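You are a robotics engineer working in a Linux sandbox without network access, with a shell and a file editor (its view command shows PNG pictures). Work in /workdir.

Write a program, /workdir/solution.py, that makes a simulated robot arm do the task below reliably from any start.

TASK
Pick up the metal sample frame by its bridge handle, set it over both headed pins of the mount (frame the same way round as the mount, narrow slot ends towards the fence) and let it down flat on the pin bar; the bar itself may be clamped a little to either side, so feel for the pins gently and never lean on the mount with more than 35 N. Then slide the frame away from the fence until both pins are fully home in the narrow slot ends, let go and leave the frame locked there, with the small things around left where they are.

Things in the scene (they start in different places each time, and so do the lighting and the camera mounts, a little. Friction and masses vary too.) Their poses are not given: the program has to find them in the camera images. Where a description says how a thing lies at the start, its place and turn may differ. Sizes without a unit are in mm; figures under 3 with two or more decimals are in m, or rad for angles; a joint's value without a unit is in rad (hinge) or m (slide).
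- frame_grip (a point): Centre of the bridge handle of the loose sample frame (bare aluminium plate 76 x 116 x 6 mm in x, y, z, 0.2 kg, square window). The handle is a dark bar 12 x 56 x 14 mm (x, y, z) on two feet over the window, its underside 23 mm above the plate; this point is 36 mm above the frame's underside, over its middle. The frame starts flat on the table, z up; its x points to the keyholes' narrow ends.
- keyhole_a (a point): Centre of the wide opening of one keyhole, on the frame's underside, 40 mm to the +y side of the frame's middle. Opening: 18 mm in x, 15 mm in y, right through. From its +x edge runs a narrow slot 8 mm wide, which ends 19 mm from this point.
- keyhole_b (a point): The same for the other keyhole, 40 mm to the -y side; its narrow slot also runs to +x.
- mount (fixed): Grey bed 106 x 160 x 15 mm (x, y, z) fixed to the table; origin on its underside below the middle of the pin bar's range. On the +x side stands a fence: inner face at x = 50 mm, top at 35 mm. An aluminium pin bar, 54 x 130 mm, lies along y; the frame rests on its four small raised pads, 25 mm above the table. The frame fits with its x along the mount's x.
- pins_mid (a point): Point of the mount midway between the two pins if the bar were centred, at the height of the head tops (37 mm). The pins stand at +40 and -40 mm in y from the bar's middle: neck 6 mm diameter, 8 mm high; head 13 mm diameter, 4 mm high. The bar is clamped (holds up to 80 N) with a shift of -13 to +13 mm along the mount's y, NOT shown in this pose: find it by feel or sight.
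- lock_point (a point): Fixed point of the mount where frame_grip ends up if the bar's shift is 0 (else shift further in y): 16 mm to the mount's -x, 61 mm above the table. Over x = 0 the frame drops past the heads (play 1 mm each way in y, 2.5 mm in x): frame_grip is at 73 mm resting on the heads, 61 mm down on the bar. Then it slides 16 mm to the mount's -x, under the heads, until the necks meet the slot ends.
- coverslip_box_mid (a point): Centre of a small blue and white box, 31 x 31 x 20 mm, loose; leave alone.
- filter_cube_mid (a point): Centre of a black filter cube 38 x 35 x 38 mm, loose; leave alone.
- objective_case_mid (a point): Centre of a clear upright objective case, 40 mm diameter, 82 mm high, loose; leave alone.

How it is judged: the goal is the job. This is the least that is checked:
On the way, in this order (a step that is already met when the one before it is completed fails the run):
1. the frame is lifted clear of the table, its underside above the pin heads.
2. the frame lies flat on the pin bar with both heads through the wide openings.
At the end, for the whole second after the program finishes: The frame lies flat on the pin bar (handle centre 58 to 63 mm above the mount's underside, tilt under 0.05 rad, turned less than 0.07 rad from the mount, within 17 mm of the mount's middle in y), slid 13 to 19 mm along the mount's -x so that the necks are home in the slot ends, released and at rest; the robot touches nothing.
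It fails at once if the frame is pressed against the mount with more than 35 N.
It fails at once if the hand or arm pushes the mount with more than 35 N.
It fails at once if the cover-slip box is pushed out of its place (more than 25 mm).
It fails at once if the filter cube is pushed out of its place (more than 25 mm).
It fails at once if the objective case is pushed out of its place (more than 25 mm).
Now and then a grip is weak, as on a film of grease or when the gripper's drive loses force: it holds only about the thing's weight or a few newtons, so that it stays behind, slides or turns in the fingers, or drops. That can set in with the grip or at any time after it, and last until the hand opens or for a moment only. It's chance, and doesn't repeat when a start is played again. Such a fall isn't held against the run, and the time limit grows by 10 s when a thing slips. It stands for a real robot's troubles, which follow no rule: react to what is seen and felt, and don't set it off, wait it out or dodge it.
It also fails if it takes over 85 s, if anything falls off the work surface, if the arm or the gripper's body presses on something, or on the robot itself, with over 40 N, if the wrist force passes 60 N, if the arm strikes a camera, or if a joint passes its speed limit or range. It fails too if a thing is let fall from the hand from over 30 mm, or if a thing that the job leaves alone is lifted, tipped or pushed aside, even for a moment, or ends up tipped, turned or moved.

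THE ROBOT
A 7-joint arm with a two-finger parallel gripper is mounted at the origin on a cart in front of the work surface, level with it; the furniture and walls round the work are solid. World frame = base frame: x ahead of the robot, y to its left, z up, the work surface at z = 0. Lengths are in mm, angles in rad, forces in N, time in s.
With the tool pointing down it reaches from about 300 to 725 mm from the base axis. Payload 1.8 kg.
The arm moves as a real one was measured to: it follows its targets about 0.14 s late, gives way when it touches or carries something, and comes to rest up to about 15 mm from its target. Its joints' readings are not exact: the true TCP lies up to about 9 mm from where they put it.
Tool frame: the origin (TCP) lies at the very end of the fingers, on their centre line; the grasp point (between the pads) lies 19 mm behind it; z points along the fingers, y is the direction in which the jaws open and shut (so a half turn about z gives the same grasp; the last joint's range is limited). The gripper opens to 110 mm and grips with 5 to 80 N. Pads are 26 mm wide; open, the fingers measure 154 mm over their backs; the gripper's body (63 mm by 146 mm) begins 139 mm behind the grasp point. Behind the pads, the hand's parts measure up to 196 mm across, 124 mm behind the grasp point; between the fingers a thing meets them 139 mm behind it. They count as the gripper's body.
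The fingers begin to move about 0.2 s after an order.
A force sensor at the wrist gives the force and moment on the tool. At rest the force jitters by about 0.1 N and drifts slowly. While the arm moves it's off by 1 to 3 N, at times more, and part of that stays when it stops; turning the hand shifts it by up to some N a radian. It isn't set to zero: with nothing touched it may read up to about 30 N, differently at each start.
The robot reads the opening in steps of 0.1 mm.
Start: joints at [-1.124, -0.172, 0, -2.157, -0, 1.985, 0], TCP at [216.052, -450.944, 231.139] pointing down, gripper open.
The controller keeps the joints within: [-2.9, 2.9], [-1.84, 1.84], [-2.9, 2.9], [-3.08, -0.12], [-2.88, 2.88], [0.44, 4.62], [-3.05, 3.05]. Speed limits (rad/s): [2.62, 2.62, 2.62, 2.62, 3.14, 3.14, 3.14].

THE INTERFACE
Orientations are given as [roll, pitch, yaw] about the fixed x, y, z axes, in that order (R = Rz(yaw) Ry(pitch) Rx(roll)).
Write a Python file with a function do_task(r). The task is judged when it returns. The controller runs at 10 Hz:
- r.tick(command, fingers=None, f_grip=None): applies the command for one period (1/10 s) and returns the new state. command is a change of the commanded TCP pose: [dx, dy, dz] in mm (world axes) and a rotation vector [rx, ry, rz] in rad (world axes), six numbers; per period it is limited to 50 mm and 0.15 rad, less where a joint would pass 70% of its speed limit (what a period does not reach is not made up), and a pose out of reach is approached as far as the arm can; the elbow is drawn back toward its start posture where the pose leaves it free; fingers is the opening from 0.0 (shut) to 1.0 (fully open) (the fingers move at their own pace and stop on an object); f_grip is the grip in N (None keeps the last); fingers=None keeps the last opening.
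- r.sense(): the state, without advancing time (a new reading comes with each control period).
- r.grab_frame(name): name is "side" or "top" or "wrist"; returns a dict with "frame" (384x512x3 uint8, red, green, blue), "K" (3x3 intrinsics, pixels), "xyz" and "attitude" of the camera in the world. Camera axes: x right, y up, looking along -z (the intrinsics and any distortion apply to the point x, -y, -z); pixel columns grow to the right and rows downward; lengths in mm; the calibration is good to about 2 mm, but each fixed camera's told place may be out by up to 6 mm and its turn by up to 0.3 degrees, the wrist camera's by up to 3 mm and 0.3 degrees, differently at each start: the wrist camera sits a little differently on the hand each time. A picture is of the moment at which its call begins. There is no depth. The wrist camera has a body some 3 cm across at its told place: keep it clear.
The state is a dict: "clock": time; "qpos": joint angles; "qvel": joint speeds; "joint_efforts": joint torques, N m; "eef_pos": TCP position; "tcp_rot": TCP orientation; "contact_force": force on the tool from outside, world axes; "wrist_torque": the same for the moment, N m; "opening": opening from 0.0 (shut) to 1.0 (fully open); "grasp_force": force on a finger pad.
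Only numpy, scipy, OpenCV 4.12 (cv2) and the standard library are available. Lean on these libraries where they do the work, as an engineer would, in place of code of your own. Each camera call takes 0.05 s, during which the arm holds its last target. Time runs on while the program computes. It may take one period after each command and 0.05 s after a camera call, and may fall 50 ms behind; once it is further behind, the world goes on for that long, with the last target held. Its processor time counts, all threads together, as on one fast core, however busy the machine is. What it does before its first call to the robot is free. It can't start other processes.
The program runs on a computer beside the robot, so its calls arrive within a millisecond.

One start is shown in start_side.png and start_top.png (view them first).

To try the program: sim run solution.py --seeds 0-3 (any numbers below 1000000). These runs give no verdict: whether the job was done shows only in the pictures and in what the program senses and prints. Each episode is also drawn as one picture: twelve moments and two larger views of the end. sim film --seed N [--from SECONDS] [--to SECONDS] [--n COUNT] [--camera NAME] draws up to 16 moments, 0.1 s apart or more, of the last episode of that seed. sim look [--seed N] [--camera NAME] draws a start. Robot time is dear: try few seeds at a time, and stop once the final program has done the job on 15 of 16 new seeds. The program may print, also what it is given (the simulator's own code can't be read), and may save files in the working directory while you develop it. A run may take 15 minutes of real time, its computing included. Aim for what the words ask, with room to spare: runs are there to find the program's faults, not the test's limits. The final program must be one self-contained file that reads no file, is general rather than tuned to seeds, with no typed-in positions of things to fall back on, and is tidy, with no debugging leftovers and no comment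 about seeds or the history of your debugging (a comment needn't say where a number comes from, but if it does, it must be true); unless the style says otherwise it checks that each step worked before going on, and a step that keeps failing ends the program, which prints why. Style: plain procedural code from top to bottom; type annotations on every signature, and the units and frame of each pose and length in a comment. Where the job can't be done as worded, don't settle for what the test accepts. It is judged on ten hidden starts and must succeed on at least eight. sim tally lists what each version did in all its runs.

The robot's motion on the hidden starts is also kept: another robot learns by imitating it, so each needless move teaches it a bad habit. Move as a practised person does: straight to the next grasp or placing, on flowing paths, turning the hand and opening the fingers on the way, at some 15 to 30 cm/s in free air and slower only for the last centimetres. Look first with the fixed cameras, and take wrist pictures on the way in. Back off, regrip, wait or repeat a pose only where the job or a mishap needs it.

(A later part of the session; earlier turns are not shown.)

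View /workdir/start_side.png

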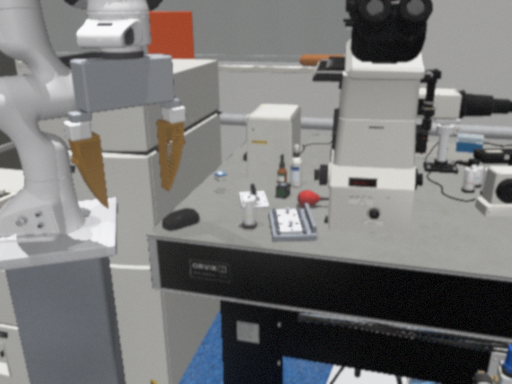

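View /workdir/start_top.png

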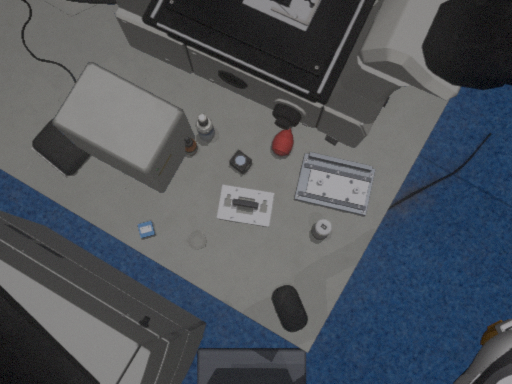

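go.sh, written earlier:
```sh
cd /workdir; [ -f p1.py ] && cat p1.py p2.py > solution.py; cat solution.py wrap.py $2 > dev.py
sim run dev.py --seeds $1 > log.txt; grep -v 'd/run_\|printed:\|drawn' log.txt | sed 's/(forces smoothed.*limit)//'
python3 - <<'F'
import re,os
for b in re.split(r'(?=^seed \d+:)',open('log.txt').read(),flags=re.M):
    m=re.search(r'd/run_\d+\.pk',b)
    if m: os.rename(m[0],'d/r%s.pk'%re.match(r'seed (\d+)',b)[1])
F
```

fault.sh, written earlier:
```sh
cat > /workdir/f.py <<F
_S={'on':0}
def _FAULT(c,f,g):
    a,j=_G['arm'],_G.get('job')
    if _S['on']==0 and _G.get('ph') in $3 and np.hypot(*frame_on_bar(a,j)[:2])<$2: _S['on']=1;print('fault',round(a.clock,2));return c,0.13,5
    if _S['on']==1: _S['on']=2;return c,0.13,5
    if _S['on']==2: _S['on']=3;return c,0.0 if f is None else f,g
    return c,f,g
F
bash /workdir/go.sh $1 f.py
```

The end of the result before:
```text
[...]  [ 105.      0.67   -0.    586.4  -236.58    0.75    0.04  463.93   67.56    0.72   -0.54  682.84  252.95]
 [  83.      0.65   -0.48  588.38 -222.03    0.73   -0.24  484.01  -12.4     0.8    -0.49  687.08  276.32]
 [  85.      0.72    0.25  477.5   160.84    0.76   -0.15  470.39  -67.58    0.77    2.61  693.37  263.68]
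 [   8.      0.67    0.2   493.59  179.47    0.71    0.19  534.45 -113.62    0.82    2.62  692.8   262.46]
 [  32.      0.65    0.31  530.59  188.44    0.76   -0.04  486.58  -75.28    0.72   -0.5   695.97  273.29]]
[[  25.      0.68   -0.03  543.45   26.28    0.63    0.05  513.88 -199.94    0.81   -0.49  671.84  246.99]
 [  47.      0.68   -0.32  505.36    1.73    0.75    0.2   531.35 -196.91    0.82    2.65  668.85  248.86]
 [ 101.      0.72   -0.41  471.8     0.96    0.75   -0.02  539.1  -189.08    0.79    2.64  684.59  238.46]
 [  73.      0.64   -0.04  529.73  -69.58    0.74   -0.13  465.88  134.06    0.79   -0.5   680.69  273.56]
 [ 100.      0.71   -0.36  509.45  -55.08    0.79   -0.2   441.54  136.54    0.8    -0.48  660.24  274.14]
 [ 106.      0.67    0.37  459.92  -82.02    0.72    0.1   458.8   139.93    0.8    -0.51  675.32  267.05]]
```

```bash
cd /workdir && cat fault.sh; ls p1.py 2>&1; bash go.sh 134,44,153
```

```text
cat > /workdir/f.py <<F
_S={'on':0}
def _FAULT(c,f,g):
    a,j=_G['arm'],_G.get('job')
    if _S['on']==0 and _G.get('ph') in $3 and np.hypot(*frame_on_bar(a,j)[:2])<$2: _S['on']=1;print('fault',round(a.clock,2));return c,0.13,5
    if _S['on']==1: _S['on']=2;return c,0.13,5
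    if _S['on']==2: _S['on']=3;return c,0.0 if f is None else f,g
    return c,f,g
F
bash /workdir/go.sh $1 f.py
ls: cannot access 'p1.py': No such file or directory
seed 134: ran (11.73 s, 0.28 s of it while the program computed)
  peaks : {'wrist_N': 8.62, 'joint_speed': 0.29}
    The frame is locked on the mount.
    survey@0.4 pick@4.0 carry@6.9 line_up@7.0 seat@8.2 slide@9.2 let_go@9.5 withdraw@10.4
    final [-16.282, -0.613, 25.833, -0.003, -0.007, 0.002]
seed 44: ran (12.32 s, 0.32 s of it while the program computed)
  peaks : {'wrist_N': 3.88, 'joint_speed': 0.3}
    The frame is locked on the mount.
    survey@0.5 pick@4.9 carry@7.1 line_up@7.5 seat@8.7 slide@9.8 let_go@10.1 withdraw@11.0
    final [-16.155, -0.962, 26.165, -0.003, -0.01, 0.001]
seed 153: ran (11.43 s, 0.28 s of it while the program computed)
  peaks : {'wrist_N': 9.67, 'joint_speed': 0.28}
    The frame is locked on the mount.
    survey@0.4 pick@4.1 carry@6.3 line_up@6.7 seat@7.9 slide@8.9 let_go@9.2 withdraw@10.1
    final [-16.076, -0.497, 26.383, -0.002, -0.009, 0.002]
3 run
```

```bash
cd /workdir && cat > b.py <<'F'
_sb=sight_bar
def sight_bar(job,view):
    if job.bar_seen: job.bar=shifted(job.bar,[0,-3.0,0,0,0,0])
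    _sb(job,view)
    if job.bar_seen: job.bar=shifted(job.bar,[0,3.0,0,0,0,0])
F
bash go.sh 153 b.py; cat show.py | head -30
```

```text
seed 153: ran (24.23 s, 0.28 s of it while the program computed)
  peaks : {'wrist_N': 15.95, 'joint_speed': 0.28}
    Mishap: the keyholes would not go over the heads.
    Mishap: the slot ends were not felt where they should be.
    The frame is locked on the mount.
    survey@0.4 pick@4.1 carry@6.3 line_up@6.7 line_up@8.8 line_up@11.0 line_up@13.4 seat@14.9[the keyholes would not go over the heads] set_down@15.8 let_go@16.1 find_again@16.1 pick@17.2 slide@19.0[the slot ends were not felt where they should be] let_go@19.3 find_again@19.3 pick@20.5 slide@21.7 let_go@22.0 withdraw@22.9
    final [-16.24, -2.091, 27.41, 0.004, -0.007, 0.003]
1 run
import sys,pickle
from solution import *
np.set_printoptions(precision=1,suppress=True,linewidth=220,floatmode='fixed',sign=' ')
L,P=pickle.load(open(f'd/r{sys.argv[1]}.pk','rb'));t0=float(sys.argv[2]);t1=float(sys.argv[3])
k=np.r_[1,1,1,100,100,100]
for l in L:
    s=l['s']
    if t0<=s['clock']<=t1:
        w=waypoint_of(pose_of(s['eef_pos'],s['tcp_rot']))
        print(f"{s['clock']:.2f} {l['ph'][:5]:5}",w[:3],'e',((w-l['ref'])*k)[:3],'F',l['F'],'rel',l['rel']*k,f"o{s['opening']*110:.1f} g{s['grasp_force']:.0f}")
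ims=[]
for p in P:
    if p['n']=='wrist' and t0<=p['t']<=t1 and 'frame' in p:
        v=make_view(p['shot']);cv2.fillConvexPoly(v.metal,np.int32(pixels(v,p['bar'],BAR).round()),1);c=silhouette(v,p['frame'],True);Eb=in_sight(v,p['bar'],MOUNT_EDGES,c);Ef=frame_in_sight(v,p['frame'])
        T=pose_of(p['st']['eef_pos'],p['st']['tcp_rot']);ft=fit_frame(v,p['frame'],[.5,4,8,.1,.01,.01],(5,3,1.5));lw=np.abs(Eb[:,4])>.7
        print(f"pic {p['t']:.2f} fr {agreement(v,p['frame'],Ef):.2f}->{frame_agreement(v,ft):.2f}",offset(p['frame'],ft)*k,f"bar {p['seen']} {agreement(v,p['bar'],Eb[lw]):.2f}/{lw.sum()} {agreement(v,p['bar'],Eb[~lw]):.2f}",p['bar'][:3,3],'held',p['held'][:3,3])
        S=2;im=cv2.resize(p['shot']['frame'][:,:,::-1],None,fx=S,fy=S,interpolation=cv2.INTER_CUBIC)
        for Tt,E,col in((p['frame'],Ef,(0,0,255)),(p['bar'],Eb,(0,255,0))):
            for q in pixels(v,Tt,E[:,:3]): cv2.circle(im,tuple(np.int32((q+.5)*S*16-8)),12,col,-1,cv2.LINE_AA,4)
        im=im[100:600,340:830].copy();cv2.putText(im,f"{p['t']:.2f}",(5,20),0,.7,(0,255,255),2);ims.append(im)
if ims:
    if len(ims)>12: ims=[ims[int(round(i))] for i in np.linspace(0,len(ims)-1,12)]
    while len(ims)%4: ims.append(ims[0]*0)
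    cv2.imwrite('a.png',np.vstack([np.hstack(ims[i:i+4]) for i in range(0,len(ims),4)]))
```

```bash
cd /workdir && python3 show.py 153 6.3 22.2 | grep -v '^pic' | cut -c1-170
```

```text
6.43 line_ [ 476.7  123.2   63.4] e [ 0.9 -1.1 -0.2] F [ 0.6 -0.7 -0.3] rel [ 1.3 -2.7 44.4  0.2  0.2 -0.4] o9.6 g40
6.53 line_ [ 475.5  124.0   62.2] e [ 0.1 -1.2 -0.3] F [-0.4 -0.4  0.0] rel [ 0.2 -1.7 43.2  0.2  0.3 -0.3] o9.6 g40
6.68 line_ [ 475.1  125.7   62.1] e [-0.1  0.1 -0.2] F [-0.4  0.1 -0.2] rel [ 0.0  0.1 43.3  0.2  0.3 -0.1] o9.6 g40
6.78 seat  [ 475.4  125.8   62.1] e [ 0.3  0.2 -0.0] F [ 0.1  0.1 -0.4] rel [ 0.3  0.2 43.4  0.2  0.2 -0.1] o9.6 g40
6.93 seat  [ 475.6  125.2   62.0] e [ 0.5 -0.5  0.2] F [ 0.4 -0.3 -0.1] rel [ 0.5 -0.5 43.7  0.1  0.2 -0.2] o9.6 g40
7.03 seat  [ 475.8  125.3   61.6] e [ 0.7 -0.4  0.5] F [-0.2 -0.2  0.5] rel [ 0.7 -0.5 43.3  0.1  0.0 -0.1] o9.6 g40
7.18 seat  [ 475.4  125.5   59.7] e [ 0.4 -0.2  0.8] F [-0.1 -0.1  0.2] rel [ 0.5 -0.2 41.4  0.0 -0.1 -0.1] o9.6 g40
7.28 seat  [ 475.5  125.3   57.3] e [ 0.4 -0.4  0.7] F [-0.8 -0.9  3.5] rel [ 0.5 -0.5 39.0 -0.0 -0.1 -0.1] o9.6 g40
7.43 seat  [ 475.8  125.3   56.9] e [ 0.8 -0.3  4.8] F [-2.2 -0.3  7.9] rel [ 1.0 -0.5 38.8 -0.1 -0.2 -0.1] o9.6 g40
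7.58 seat  [ 475.8  125.3   56.9] e [-0.1 -0.0 -0.1] F [-2.4 -0.3  7.8] rel [ 1.0 -0.5 38.8 -0.1 -0.2 -0.1] o9.6 g40
7.68 seat  [ 475.8  125.3   57.2] e [-0.1 -0.1  0.2] F [-1.6  0.3  3.9] rel [ 0.9 -0.6 39.1 -0.2 -0.2 -0.1] o9.6 g40
7.78 seat  [ 475.7  125.2   57.3] e [-0.2 -0.1 -0.1] F [-0.7  0.6  2.0] rel [ 0.8 -0.6 39.2 -0.2 -0.2 -0.1] o9.6 g40
7.88 seat  [ 475.9  124.9   57.5] e [ 0.0 -0.5 -1.0] F [ 0.0  0.6  1.0] rel [ 1.0 -1.0 39.4 -0.3 -0.2 -0.1] o9.6 g40
7.98 seat  [ 476.1  124.3   57.6] e [ 0.2 -1.1 -2.3] F [ 0.1  0.2 -0.2] rel [ 1.1 -1.6 39.5 -0.3 -0.2 -0.2] o9.6 g40
8.08 seat  [ 476.0  123.8   57.8] e [ 0.1 -1.5 -3.0] F [-0.1 -0.3 -0.5] rel [ 0.9 -2.1 39.7 -0.3 -0.2 -0.3] o9.6 g40
8.18 seat  [ 476.0  123.9   58.4] e [ 0.1 -1.4 -2.7] F [ 0.1 -0.2 -0.1] rel [ 0.9 -2.0 40.3 -0.4 -0.2 -0.3] o9.6 g40
8.28 line_ [ 476.1  124.4   58.9] e [ 0.2 -1.0 -2.2] F [-0.2 -0.1 -0.3] rel [ 1.1 -1.5 40.8 -0.3 -0.2 -0.3] o9.6 g40
8.38 line_ [ 476.3  124.6   59.2] e [ 0.4 -0.7 -2.0] F [-0.0  0.3 -0.1] rel [ 1.4 -1.3 41.0 -0.3 -0.3 -0.3] o9.6 g40
8.53 line_ [ 476.2  124.4   59.4] e [ 0.3 -1.0 -1.7] F [ 0.1 -0.1 -0.1] rel [ 1.2 -1.7 41.5 -0.3 -0.2 -0.3] o9.6 g40
8.63 line_ [ 476.1  124.6   59.9] e [ 0.2 -0.8 -1.2] F [ 0.0 -0.1 -0.0] rel [ 1.1 -1.5 42.0 -0.3 -0.2 -0.3] o9.6 g40
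8.78 line_ [ 476.4  125.2   60.4] e [ 0.7 -0.2 -0.7] F [ 0.0  0.2  0.3] rel [ 1.6 -0.9 42.7 -0.3 -0.3 -0.2] o9.6 g40
8.88 seat  [ 475.9  125.7   60.4] e [ 0.4  0.2 -0.7] F [-0.1 -0.1 -0.2] rel [ 1.1 -0.3 42.6 -0.1 -0.2 -0.1] o9.6 g40
9.03 seat  [ 475.8  125.4   60.3] e [ 0.7 -0.3 -0.5] F [ 0.0  0.1 -0.3] rel [ 0.9 -0.6 42.8 -0.2 -0.1 -0.1] o9.6 g40
9.13 seat  [ 475.8  125.3   60.3] e [ 0.9 -0.6  0.1] F [-0.3 -0.2 -0.2] rel [ 0.9 -0.8 42.7 -0.2 -0.1 -0.1] o9.6 g40
9.28 seat  [ 475.7  125.6   60.3] e [ 0.9 -0.3  2.3] F [ 0.1 -0.1 -0.2] rel [ 0.9 -0.5 42.8 -0.2 -0.1 -0.1] o9.6 g40
9.38 seat  [ 475.4  125.6   59.5] e [ 0.6 -0.2  3.8] F [-0.5  0.0  0.0] rel [ 0.5 -0.4 42.0 -0.2 -0.1 -0.0] o9.6 g40
9.53 seat  [ 475.6  125.4   57.0] e [ 0.8 -0.5  5.9] F [-1.9  0.3  7.3] rel [ 0.8 -0.6 39.6 -0.2 -0.2 -0.2] o9.6 g40
9.68 seat  [ 475.6  125.4   57.1] e [ 0.0  0.0  0.1] F [-1.7 -0.2  6.9] rel [ 0.8 -0.6 39.6 -0.2 -0.2 -0.2] o9.6 g40
9.78 seat  [ 475.5  125.4   57.4] e [-0.1 -0.0  0.5] F [ 0.4 -0.1  1.6] rel [ 0.7 -0.6 40.0 -0.2 -0.2 -0.2] o9.6 g40
9.88 seat  [ 475.6  125.3   57.5] e [ 0.0 -0.1  0.2] F [-0.1  0.3  1.2] rel [ 0.8 -0.7 40.1 -0.2 -0.2 -0.2] o9.6 g40
9.98 seat  [ 475.5  125.2   57.7] e [-0.1 -0.2 -0.6] F [ 0.3  0.3  0.2] rel [ 0.7 -0.8 40.3 -0.2 -0.2 -0.2] o9.6 g40
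10.08 seat  [ 475.2  124.7   58.2] e [-0.4 -0.8 -1.3] F [ 0.1  0.1  0.2] rel [ 0.3 -1.3 40.7 -0.3 -0.1 -0.2] o9.6 g40
10.18 seat  [ 475.3  124.2   58.8] e [-0.3 -1.2 -1.5] F [ 0.1  0.3  0.8] rel [ 0.3 -1.8 41.3 -0.3 -0.1 -0.3] o9.6 g40
10.28 seat  [ 475.6  124.4   59.2] e [ 0.0 -1.0 -1.3] F [ 0.1  0.1  0.1] rel [ 0.7 -1.6 41.7 -0.3 -0.2 -0.3] o9.6 g40
10.38 line_ [ 475.6  124.7   59.2] e [ 0.0 -0.7 -1.2] F [ 0.2 -0.2 -0.1] rel [ 0.7 -1.3 41.8 -0.3 -0.2 -0.2] o9.6 g40
10.48 line_ [ 475.6  124.9   59.2] e [-0.0 -0.5 -1.2] F [ 0.0  0.2 -0.2] rel [ 0.7 -1.1 41.8 -0.3 -0.2 -0.2] o9.6 g40
10.63 line_ [ 475.8  125.0   59.4] e [ 0.2 -0.4 -1.0] F [ 0.2 -0.2  0.0] rel [ 1.0 -1.0 41.8 -0.2 -0.2 -0.3] o9.6 g40
10.73 line_ [ 476.0  125.2   59.5] e [ 0.4 -0.2 -0.9] F [ 0.3 -0.1 -0.1] rel [ 1.1 -0.9 41.9 -0.2 -0.2 -0.3] o9.6 g40
10.88 line_ [ 475.5  125.7   59.6] e [ 0.0  0.0 -0.9] F [ 0.0 -0.3  0.1] rel [ 0.8 -0.4 42.1 -0.2 -0.1 -0.3] o9.6 g40
10.98 line_ [ 475.1  126.1   59.7] e [-0.1  0.1 -0.8] F [-0.2  0.2  0.1] rel [ 0.4  0.0 42.2 -0.1 -0.1 -0.3] o9.6 g40
11.13 seat  [ 475.0  126.7   59.8] e [ 0.2  0.1 -0.8] F [ 0.0  0.2 -0.2] rel [ 0.3  0.8 42.2 -0.1 -0.1 -0.1] o9.6 g40
11.23 seat  [ 474.9  126.9   59.8] e [ 0.3  0.0 -0.8] F [ 0.3  0.1  0.1] rel [ 0.3  1.0 42.2 -0.1 -0.1 -0.1] o9.6 g40
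11.38 seat  [ 475.0  126.6   59.8] e [ 0.4 -0.3 -0.1] F [ 0.2  0.2  0.0] rel [ 0.3  0.6 42.4 -0.1 -0.1 -0.1] o9.6 g40
11.48 seat  [ 475.0  126.5   59.8] e [ 0.4 -0.4  1.2] F [-0.0 -0.2  0.1] rel [ 0.3  0.5 42.4 -0.1 -0.1 -0.1] o9.6 g40
11.63 seat  [ 474.9  126.8   59.5] e [ 0.3 -0.0  4.1] F [-0.2  0.2  0.3] rel [ 0.2  0.9 42.2 -0.1 -0.0  0.0] o9.6 g40
11.73 seat  [ 475.1  127.0   57.5] e [ 0.5  0.1  5.0] F [-0.4 -1.0  3.4] rel [ 0.5  1.0 40.2 -0.0 -0.1  0.0] o9.6 g40
11.88 seat  [ 475.6  127.0   57.2] e [ 1.0  0.1  9.6] F [-3.8 -0.8 11.3] rel [ 1.1  0.9 39.8 -0.0 -0.3 -0.0] o9.6 g40
12.03 seat  [ 475.6  127.0   57.3] e [ 0.0  0.0  0.1] F [-3.2 -0.7  7.4] rel [ 1.1  0.9 40.0 -0.0 -0.3 -0.0] o9.6 g40
12.13 seat  [ 475.4  126.9   57.5] e [-0.2 -0.1  0.4] F [-0.6 -0.1  1.2] rel [ 0.9  0.9 40.2 -0.1 -0.2 -0.0] o9.6 g40
12.23 seat  [ 475.4  126.9   57.5] e [-0.2 -0.1  0.1] F [-0.3  0.5  1.2] rel [ 0.9  0.9 40.2 -0.1 -0.2 -0.0] o9.6 g40
12.33 seat  [ 475.5  126.9   57.7] e [-0.2 -0.1 -0.6] F [ 0.1  0.3 -0.1] rel [ 0.9  0.8 40.4 -0.1 -0.3 -0.0] o9.6 g40
12.43 seat  [ 475.3  126.4   57.9] e [-0.3 -0.6 -1.5] F [-0.0  0.1 -0.1] rel [ 0.7  0.3 40.6 -0.1 -0.2 -0.1] o9.6 g40
12.53 seat  [ 475.4  126.0   58.3] e [-0.2 -1.0 -1.9] F [-0.1  0.2 -0.2] rel [ 0.7 -0.0 41.0 -0.1 -0.2 -0.2] o9.6 g40
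12.63 seat  [ 475.7  126.3   58.7] e [ 0.1 -0.7 -1.6] F [-0.4  0.4 -0.3] rel [ 1.1  0.2 41.4 -0.1 -0.3 -0.1] o9.6 g40
12.73 line_ [ 475.8  126.7   58.9] e [ 0.2 -0.3 -1.5] F [-0.1  0.1 -0.3] rel [ 1.2  0.6 41.5 -0.1 -0.3 -0.1] o9.6 g40
12.83 line_ [ 475.8  126.6   58.9] e [ 0.2 -0.4 -1.4] F [-0.1 -0.0 -0.0] rel [ 1.2  0.5 41.6 -0.1 -0.3 -0.1] o9.6 g40
12.98 line_ [ 476.0  126.5   59.2] e [ 0.3 -0.5 -1.2] F [ 0.0 -0.3 -0.1] rel [ 1.3  0.3 41.8 -0.1 -0.4 -0.1] o9.6 g40
13.08 line_ [ 475.8  126.6   59.4] e [ 0.2 -0.4 -1.0] F [ 0.4  0.2 -0.3] rel [ 1.1  0.4 42.0 -0.1 -0.3 -0.1] o9.6 g40
13.23 line_ [ 475.6  126.3   59.5] e [ 0.1 -0.3 -0.9] F [-0.0  0.1 -0.2] rel [ 0.9  0.3 42.0 -0.1 -0.2  0.0] o9.6 g40
13.33 line_ [ 475.5  125.7   59.5] e [ 0.1 -0.5 -0.8] F [ 0.3  0.1 -0.0] rel [ 0.7 -0.4 42.1 -0.1 -0.1  0.1] o9.6 g40
13.48 seat  [ 475.5  124.7   60.0] e [ 0.4 -0.7 -0.4] F [ 0.3  0.0  0.1] rel [ 0.6 -1.4 42.7 -0.1 -0.1 -0.2] o9.6 g40
13.58 seat  [ 475.5  124.8   60.1] e [ 0.6 -0.3 -0.3] F [-0.0  0.2  0.3] rel [ 0.6 -1.3 42.7 -0.1 -0.1 -0.2] o9.6 g40
13.73 seat  [ 475.4  125.2   60.1] e [ 0.5  0.2  0.3] F [-0.4 -0.3  0.2] rel [ 0.5 -0.8 42.6 -0.0 -0.1 -0.0] o9.6 g40
13.83 seat  [ 475.4  125.2   60.1] e [ 0.5  0.3  1.6] F [-0.2 -0.1  0.3] rel [ 0.5 -0.8 42.6 -0.0 -0.1 -0.0] o9.6 g40
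13.98 seat  [ 475.2  125.0   59.4] e [ 0.3  0.1  4.2] F [-0.2 -0.0  0.4] rel [ 0.3 -1.0 42.0 -0.0 -0.0 -0.1] o9.6 g40
14.08 seat  [ 475.3  124.9   57.0] e [ 0.5 -0.0  4.8] F [-2.6 -0.2  8.1] rel [ 0.5 -1.1 39.6  0.0 -0.1 -0.1] o9.6 g40
14.28 seat  [ 475.3  123.9   52.4] e [-0.7 -1.2 -3.2] F [ 0.0 -0.3 -1.0] rel [ 1.0 -2.4 34.4 -0.5  0.4 -0.1] o9.6 g40
14.38 seat  [ 474.8  124.1   53.2] e [-1.2 -1.0 -2.4] F [-0.3 -0.2 -0.1] rel [ 0.5 -2.1 35.2 -0.5  0.7 -0.1] o9.6 g40
14.48 seat  [ 475.6  124.4   55.3] e [-0.4 -0.7 -0.9] F [ 0.1 -1.0 -0.6] rel [ 1.3 -1.9 37.3 -0.5  0.6 -0.0] o9.6 g40
14.58 seat  [ 476.0  124.3   57.3] e [ 0.1 -0.7 -0.4] F [-0.2 -0.0 -0.2] rel [ 1.8 -2.0 39.2 -0.5  0.3 -0.1] o9.6 g40
14.68 seat  [ 475.8  124.7   59.1] e [-0.2 -0.4 -0.4] F [-0.6  0.1  0.3] rel [ 1.5 -1.6 41.1 -0.5  0.4  0.0] o9.6 g40
14.78 seat  [ 476.1  125.2   60.5] e [ 0.1  0.2 -0.2] F [ 0.4 -0.2 -0.2] rel [ 2.0 -1.2 42.5 -0.5  0.3  0.1] o9.6 g40
14.88 seat  [ 476.4  125.2   60.7] e [ 0.4  0.2 -0.3] F [-0.1 -0.2 -0.5] rel [ 2.2 -1.2 42.7 -0.5  0.2  0.1] o9.6 g40
14.98 set_d [ 476.4  125.1   60.7] e [-0.1  0.0 -0.0] F [ 0.3 -0.1 -0.4] rel [ 2.2 -1.3 42.7 -0.5  0.2  0.1] o9.6 g40
15.08 set_d [ 476.4  125.1   60.7] e [-0.1  0.0 -0.0] F [ 0.2 -0.3 -0.2] rel [ 2.2 -1.3 42.7 -0.5  0.2  0.1] o9.6 g40
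15.18 set_d [ 476.4  125.1   60.7] e [-0.1  0.0  0.4] F [ 0.1  0.0 -0.2] rel [ 2.2 -1.3 42.7 -0.5  0.2  0.1] o9.6 g40
15.28 set_d [ 476.5  125.0   60.7] e [-0.0 -0.1  1.5] F [ 0.1 -0.1 -0.3] rel [ 2.3 -1.4 42.7 -0.5  0.2  0.1] o9.6 g40
15.38 set_d [ 476.9  125.0   60.0] e [ 0.4 -0.1  2.7] F [ 0.2 -0.1 -0.0] rel [ 2.7 -1.5 41.9 -0.5  0.1  0.0] o9.6 g40
15.48 set_d [ 477.3  125.1   57.5] e [ 0.9  0.0  3.0] F [-0.5 -0.6  0.9] rel [ 3.2 -1.4 39.4 -0.5  0.0  0.0] o9.6 g40
15.58 set_d [ 478.0  124.7   54.6] e [ 1.5 -0.4  3.9] F [-0.5 -0.8  0.4] rel [ 3.8 -1.9 36.6 -0.5 -0.1 -0.1] o9.6 g40
15.68 set_d [ 477.7  124.3   49.6] e [ 1.2 -0.8  3.1] F [ 0.4 -0.6  0.1] rel [ 3.4 -2.3 31.5 -0.4 -0.0 -0.2] o9.6 g40
15.78 set_d [ 477.4  124.6   45.2] e [ 1.0 -0.5  3.5] F [-3.0 -0.5  8.0] rel [ 3.2 -2.0 27.1 -0.4  0.0 -0.1] o9.6 g40
15.88 let_g [ 477.5  124.6   45.2] e [-0.4  0.1 -0.6] F [-2.5 -0.6  8.4] rel [ 3.3 -2.0 27.2 -0.4 -0.0 -0.1] o9.6 g40
15.98 let_g [ 477.5  124.5   45.3] e [-0.4  0.1 -0.5] F [-0.5  0.5  2.9] rel [ 3.3 -2.0 27.3 -0.4  0.0 -0.1] o9.6 g40
16.08 let_g [ 477.7  124.3   45.4] e [-0.2 -0.2 -0.4] F [-0.4  0.1  2.3] rel [ 3.5 -2.3 27.4 -0.4 -0.0 -0.2] o33.7 g0
16.23 pick  [ 477.9  123.7   45.4] e [ 0.0 -0.8 -0.4] F [-0.2 -0.2  2.3] rel [ 3.6 -3.0 27.4 -0.4 -0.0 -0.3] o43.5 g0
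16.33 pick  [ 477.9  123.7   45.4] e [ 0.0 -0.8 -0.4] F [ 0.1 -0.1  2.5] rel [ 3.6 -3.0 27.4 -0.4 -0.0 -0.3] o44.0 g0
16.43 pick  [ 477.9  123.7   45.4] e [ 0.0 -0.8 -0.3] F [-0.0  0.1  2.7] rel [ 3.6 -2.9 27.4 -0.4 -0.0 -0.1] o44.0 g0
16.53 pick  [ 478.0  124.0   45.5] e [ 0.2 -0.5 -0.1] F [-0.3 -0.0  2.5] rel [ 3.8 -2.6 27.4 -0.3 -0.1  0.0] o44.0 g0
16.63 pick  [ 478.6  124.1   45.6] e [ 0.8 -0.5  0.2] F [-0.2  0.1  2.6] rel [ 4.4 -2.5 27.6 -0.2 -0.2 -0.0] o44.0 g0
16.73 pick  [ 478.7  124.1   45.7] e [ 1.0 -0.5  0.2] F [ 0.1  0.0  2.4] rel [ 4.5 -2.6 27.6 -0.2 -0.3 -0.0] o44.0 g0
16.83 pick  [ 478.7  124.2   45.7] e [ 1.0 -0.4  0.2] F [-0.0 -0.1  2.5] rel [ 4.5 -2.5 27.6 -0.2 -0.3  0.0] o44.0 g0
16.93 pick  [ 478.7  124.4   45.7] e [ 0.9 -0.2  0.2] F [-0.0  0.1  2.8] rel [ 4.5 -2.3 27.6 -0.2 -0.3  0.1] o44.0 g0
17.03 pick  [ 478.6  124.6   45.7] e [ 0.9 -0.0  0.2] F [-0.0  0.3  2.5] rel [ 4.5 -2.1 27.6 -0.2 -0.3  0.1] o18.1 g0
17.13 pick  [ 478.0  124.5   45.3] e [ 0.3 -0.1 -0.1] F [-1.5 -0.1  5.4] rel [ 3.8 -2.1 27.3 -0.2 -0.2  0.1] o10.7 g10
17.28 slide [ 478.0  124.5   45.4] e [ 0.2 -0.1 -0.0] F [-0.6 -0.4  4.1] rel [ 3.3 -1.6 27.8  0.6 -0.7 -0.1] o9.6 g40
17.38 slide [ 478.0  124.5   45.4] e [ 0.2 -0.1 -0.0] F [-0.7 -0.5  4.2] rel [ 3.3 -1.6 27.8  0.6 -0.7 -0.1] o9.6 g40
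17.48 slide [ 477.8  124.5   45.4] e [ 0.6 -0.2  0.1] F [ 0.9 -1.0  3.3] rel [ 3.1 -1.5 27.8  0.6 -0.7 -0.1] o9.6 g40
17.58 slide [ 477.5  124.7   45.3] e [ 1.7 -0.3  0.3] F [ 1.5 -0.8  3.1] rel [ 2.8 -1.4 27.7  0.6 -0.6 -0.0] o9.6 g40
17.68 slide [ 476.1  125.2   45.3] e [ 2.9  0.1  0.8] F [ 1.7 -0.1  3.3] rel [ 1.5 -0.7 27.7  0.6 -0.6  0.2] o9.6 g40
17.78 slide [ 473.3  125.8   45.3] e [ 3.6  0.7  1.2] F [ 1.4 -0.2  3.1] rel [-1.3  0.3 27.7  0.6 -0.5  0.4] o9.6 g40
17.88 slide [ 469.8  126.0   45.3] e [ 4.6  1.4  1.4] F [ 2.8 -0.1  3.3] rel [-4.6  0.9 27.7  0.6 -0.6  0.5] o9.6 g40
17.98 slide [ 467.8  125.8   45.4] e [ 7.2  1.8  1.6] F [ 5.0  0.6  0.7] rel [-6.6  0.9 27.8  0.6 -1.3  0.4] o9.6 g40
18.08 slide [ 467.3  125.6   45.7] e [ 11.2   2.3   1.8] F [ 7.0  1.0 -1.5] rel [-6.9  0.9 28.1  0.7 -2.2  0.4] o9.6 g40
18.18 slide [ 467.0  125.5   45.8] e [ 14.7   2.6   2.0] F [ 8.6  1.3 -1.8] rel [-7.2  0.8 28.2  0.8 -2.6  0.4] o9.6 g40
18.28 slide [ 466.9  125.5   45.8] e [ 17.5   3.0   2.0] F [ 8.6  1.6 -1.9] rel [-7.2  0.8 28.2  0.8 -2.9  0.4] o9.6 g40
18.38 slide [ 466.8  125.5   45.9] e [ 19.2   3.1   2.1] F [ 9.0  1.9 -2.6] rel [-7.3  0.8 28.3  0.8 -3.2  0.4] o9.6 g40
18.48 slide [ 466.8  125.4   45.9] e [ 19.8   3.2   2.1] F [ 9.3  1.6 -2.4] rel [-7.3  0.8 28.3  0.9 -3.4  0.4] o9.6 g40
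18.58 slide [ 466.7  125.4   46.0] e [ 20.7   3.3   2.2] F [ 9.7  1.9 -2.7] rel [-7.4  0.8 28.4  0.9 -3.5  0.4] o9.6 g40
18.68 slide [ 466.5  125.3   46.0] e [ 22.1   3.4   2.2] F [10.5  1.8 -2.8] rel [-7.5  0.7 28.4  0.9 -3.6  0.4] o9.6 g40
18.78 slide [ 466.3  125.2   46.1] e [ 23.4   3.5   2.3] F [10.5  1.7 -3.5] rel [-7.7  0.6 28.5  0.9 -3.9  0.4] o9.6 g40
18.88 slide [ 466.0  125.0   46.3] e [ 24.6   3.5   2.5] F [11.4  1.7 -3.4] rel [-7.9  0.5 28.7  0.9 -4.1  0.3] o9.6 g40
18.98 slide [ 465.6  124.7   46.5] e [ 25.6   3.4   2.7] F [11.9  1.7 -4.6] rel [-8.4  0.2 28.9  0.9 -4.3  0.3] o9.6 g40
19.08 let_g [ 466.6  124.7   46.8] e [ 1.0  0.0  0.1] F [ 5.2  0.9 -0.9] rel [-7.3  0.1 29.2  1.0 -4.7  0.2] o9.6 g40
19.18 let_g [ 467.0  123.3   46.8] e [ 1.4 -1.4  0.1] F [ 0.2 -0.1 -0.2] rel [-7.1 -1.4 29.2  1.0 -4.7 -0.0] o9.6 g40
19.28 let_g [ 466.6  122.1   46.6] e [ 1.0 -2.5 -0.1] F [ 0.4 -0.5  2.7] rel [-7.7 -2.4 29.0  1.0 -4.5 -0.2] o33.7 g0
19.43 pick  [ 466.3  123.1   46.6] e [ 0.7 -1.5 -0.1] F [ 0.1 -0.1  2.4] rel [-7.9 -1.4 29.0  1.0 -4.5 -0.0] o43.5 g0
19.53 pick  [ 465.8  123.5   46.5] e [ 0.2 -1.1 -0.2] F [-0.2  0.3  2.3] rel [-8.3 -0.9 28.9  0.9 -4.4  0.1] o44.0 g0
19.63 pick  [ 464.9  122.7   46.5] e [-0.9 -1.7 -0.1] F [-0.5 -0.4  2.9] rel [-9.4 -1.6 28.9  0.9 -4.0  0.2] o44.0 g0
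19.73 pick  [ 464.5  122.0   47.2] e [-1.9 -1.8  0.7] F [-0.4 -0.5  2.7] rel [-10.0  -2.3  29.6   1.0  -3.2  -0.0] o44.0 g0
19.83 pick  [ 465.2  121.9   47.9] e [-1.8 -1.2  1.6] F [-0.1  0.3  2.2] rel [-9.4 -2.4 30.3  1.0 -2.4 -0.2] o44.0 g0
19.93 pick  [ 466.6  122.3   47.7] e [-0.7 -0.6  1.8] F [ 0.0  0.4  2.5] rel [-8.1 -2.3 30.1  1.0 -2.0 -0.3] o44.0 g0
20.03 pick  [ 467.4  122.5   46.6] e [ 0.0 -0.3  1.0] F [ 0.6  0.1  2.5] rel [-7.3 -2.1 29.0  1.0 -1.8 -0.4] o44.0 g0
20.13 pick  [ 466.9  122.4   45.8] e [-0.4 -0.4  0.5] F [ 0.1 -0.0  2.1] rel [-7.8 -2.2 28.2  1.0 -1.7 -0.4] o44.0 g0
20.23 pick  [ 467.0  122.4   45.9] e [-0.4 -0.4  0.5] F [-0.1  0.1  2.4] rel [-7.8 -2.2 28.3  1.0 -1.7 -0.4] o44.0 g0
20.33 pick  [ 466.9  122.4   45.8] e [-0.5 -0.4  0.4] F [-0.2  0.1  2.2] rel [-7.8 -2.2 28.2  1.0 -1.7 -0.4] o18.1 g0
20.43 pick  [ 467.1  122.5   45.7] e [-0.3 -0.4  0.4] F [ 0.2 -0.2  2.6] rel [-7.6 -2.2 28.1  1.0 -1.7 -0.4] o10.7 g10
20.58 slide [ 467.1  122.5   45.7] e [-0.3 -0.4  0.4] F [-0.4 -0.4  3.2] rel [-7.9 -2.1 27.7  0.9 -1.2 -0.3] o9.6 g40
20.68 slide [ 467.1  122.5   45.7] e [-0.3 -0.4  0.4] F [ 0.0 -0.2  2.5] rel [-7.9 -2.1 27.7  0.9 -1.1 -0.3] o9.6 g40
20.78 slide [ 467.0  122.5   45.7] e [-0.0 -0.5  0.4] F [ 1.0 -0.5  2.2] rel [-8.0 -2.0 27.6  0.9 -1.1 -0.3] o9.6 g40
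20.88 slide [ 466.8  122.6   45.6] e [ 0.8 -0.8  0.6] F [ 1.7 -1.7  3.3] rel [-8.2 -1.9 27.6  0.8 -1.0 -0.3] o9.6 g40
20.98 slide [ 466.6  122.6   45.6] e [ 2.5 -1.2  0.9] F [ 2.1 -1.9  3.8] rel [-8.3 -1.9 27.6  0.8 -1.0 -0.1] o9.6 g40
21.08 slide [ 466.6  122.6   45.6] e [ 4.8 -1.3  1.2] F [ 2.4 -2.2  4.2] rel [-8.4 -1.9 27.6  0.6 -1.0  0.1] o9.6 g40
21.18 slide [ 466.5  122.7   45.6] e [ 7.6 -1.0  1.4] F [ 3.1 -2.3  3.6] rel [-8.5 -1.9 27.6  0.6 -1.0  0.2] o9.6 g40
21.28 slide [ 465.9  122.6   45.7] e [10.1 -0.7  1.5] F [ 3.8 -1.5  2.8] rel [-9.0 -1.9 27.7  0.6 -1.0  0.2] o9.6 g40
21.38 slide [ 464.1  122.1   45.6] e [11.1 -0.8  1.4] F [ 2.9 -2.0  3.2] rel [-11.0  -2.1  27.6   0.6  -0.9   0.2] o9.6 g40
21.48 slide [ 461.7  121.9   45.7] e [11.2 -0.7  1.5] F [ 3.6 -2.7  3.3] rel [-13.4  -2.0  27.6   0.6  -0.9   0.2] o9.6 g40
21.58 slide [ 459.4  121.6   45.7] e [10.8 -0.7  1.4] F [ 3.6 -2.8  2.9] rel [-15.6  -2.0  27.6   0.5  -0.8   0.2] o9.6 g40
21.68 slide [ 458.7  121.5   45.6] e [11.2 -0.6  1.4] F [ 3.4 -2.7  2.9] rel [-16.4  -2.0  27.6   0.5  -0.9   0.2] o9.6 g40
21.78 let_g [ 458.9  121.5   45.7] e [ 0.1  0.0  0.0] F [ 2.5 -0.9  2.0] rel [-16.2  -2.1  27.6   0.5  -1.0   0.1] o9.6 g40
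21.88 let_g [ 459.1  121.5   45.8] e [ 0.3  0.0  0.1] F [ 1.3 -0.5  1.0] rel [-16.0  -2.1  27.7   0.5  -1.0   0.1] o9.6 g40
21.98 let_g [ 459.0  121.7   45.8] e [ 0.2  0.2  0.1] F [ 0.2 -0.1  2.2] rel [-16.0  -1.9  27.7   0.5  -1.0   0.2] o33.7 g0
22.08 withd [ 458.9  122.1   45.8] e [ 0.1  0.7  0.1] F [ 0.0  0.0  2.5] rel [-16.1  -1.4  27.7   0.5  -1.0   0.3] o42.7 g0
22.18 withd [ 458.7  122.1   45.8] e [-0.1  0.7  0.1] F [-0.2 -0.3  2.3] rel [-16.3  -1.4  27.8   0.5  -0.9   0.3] o43.9 g0
```

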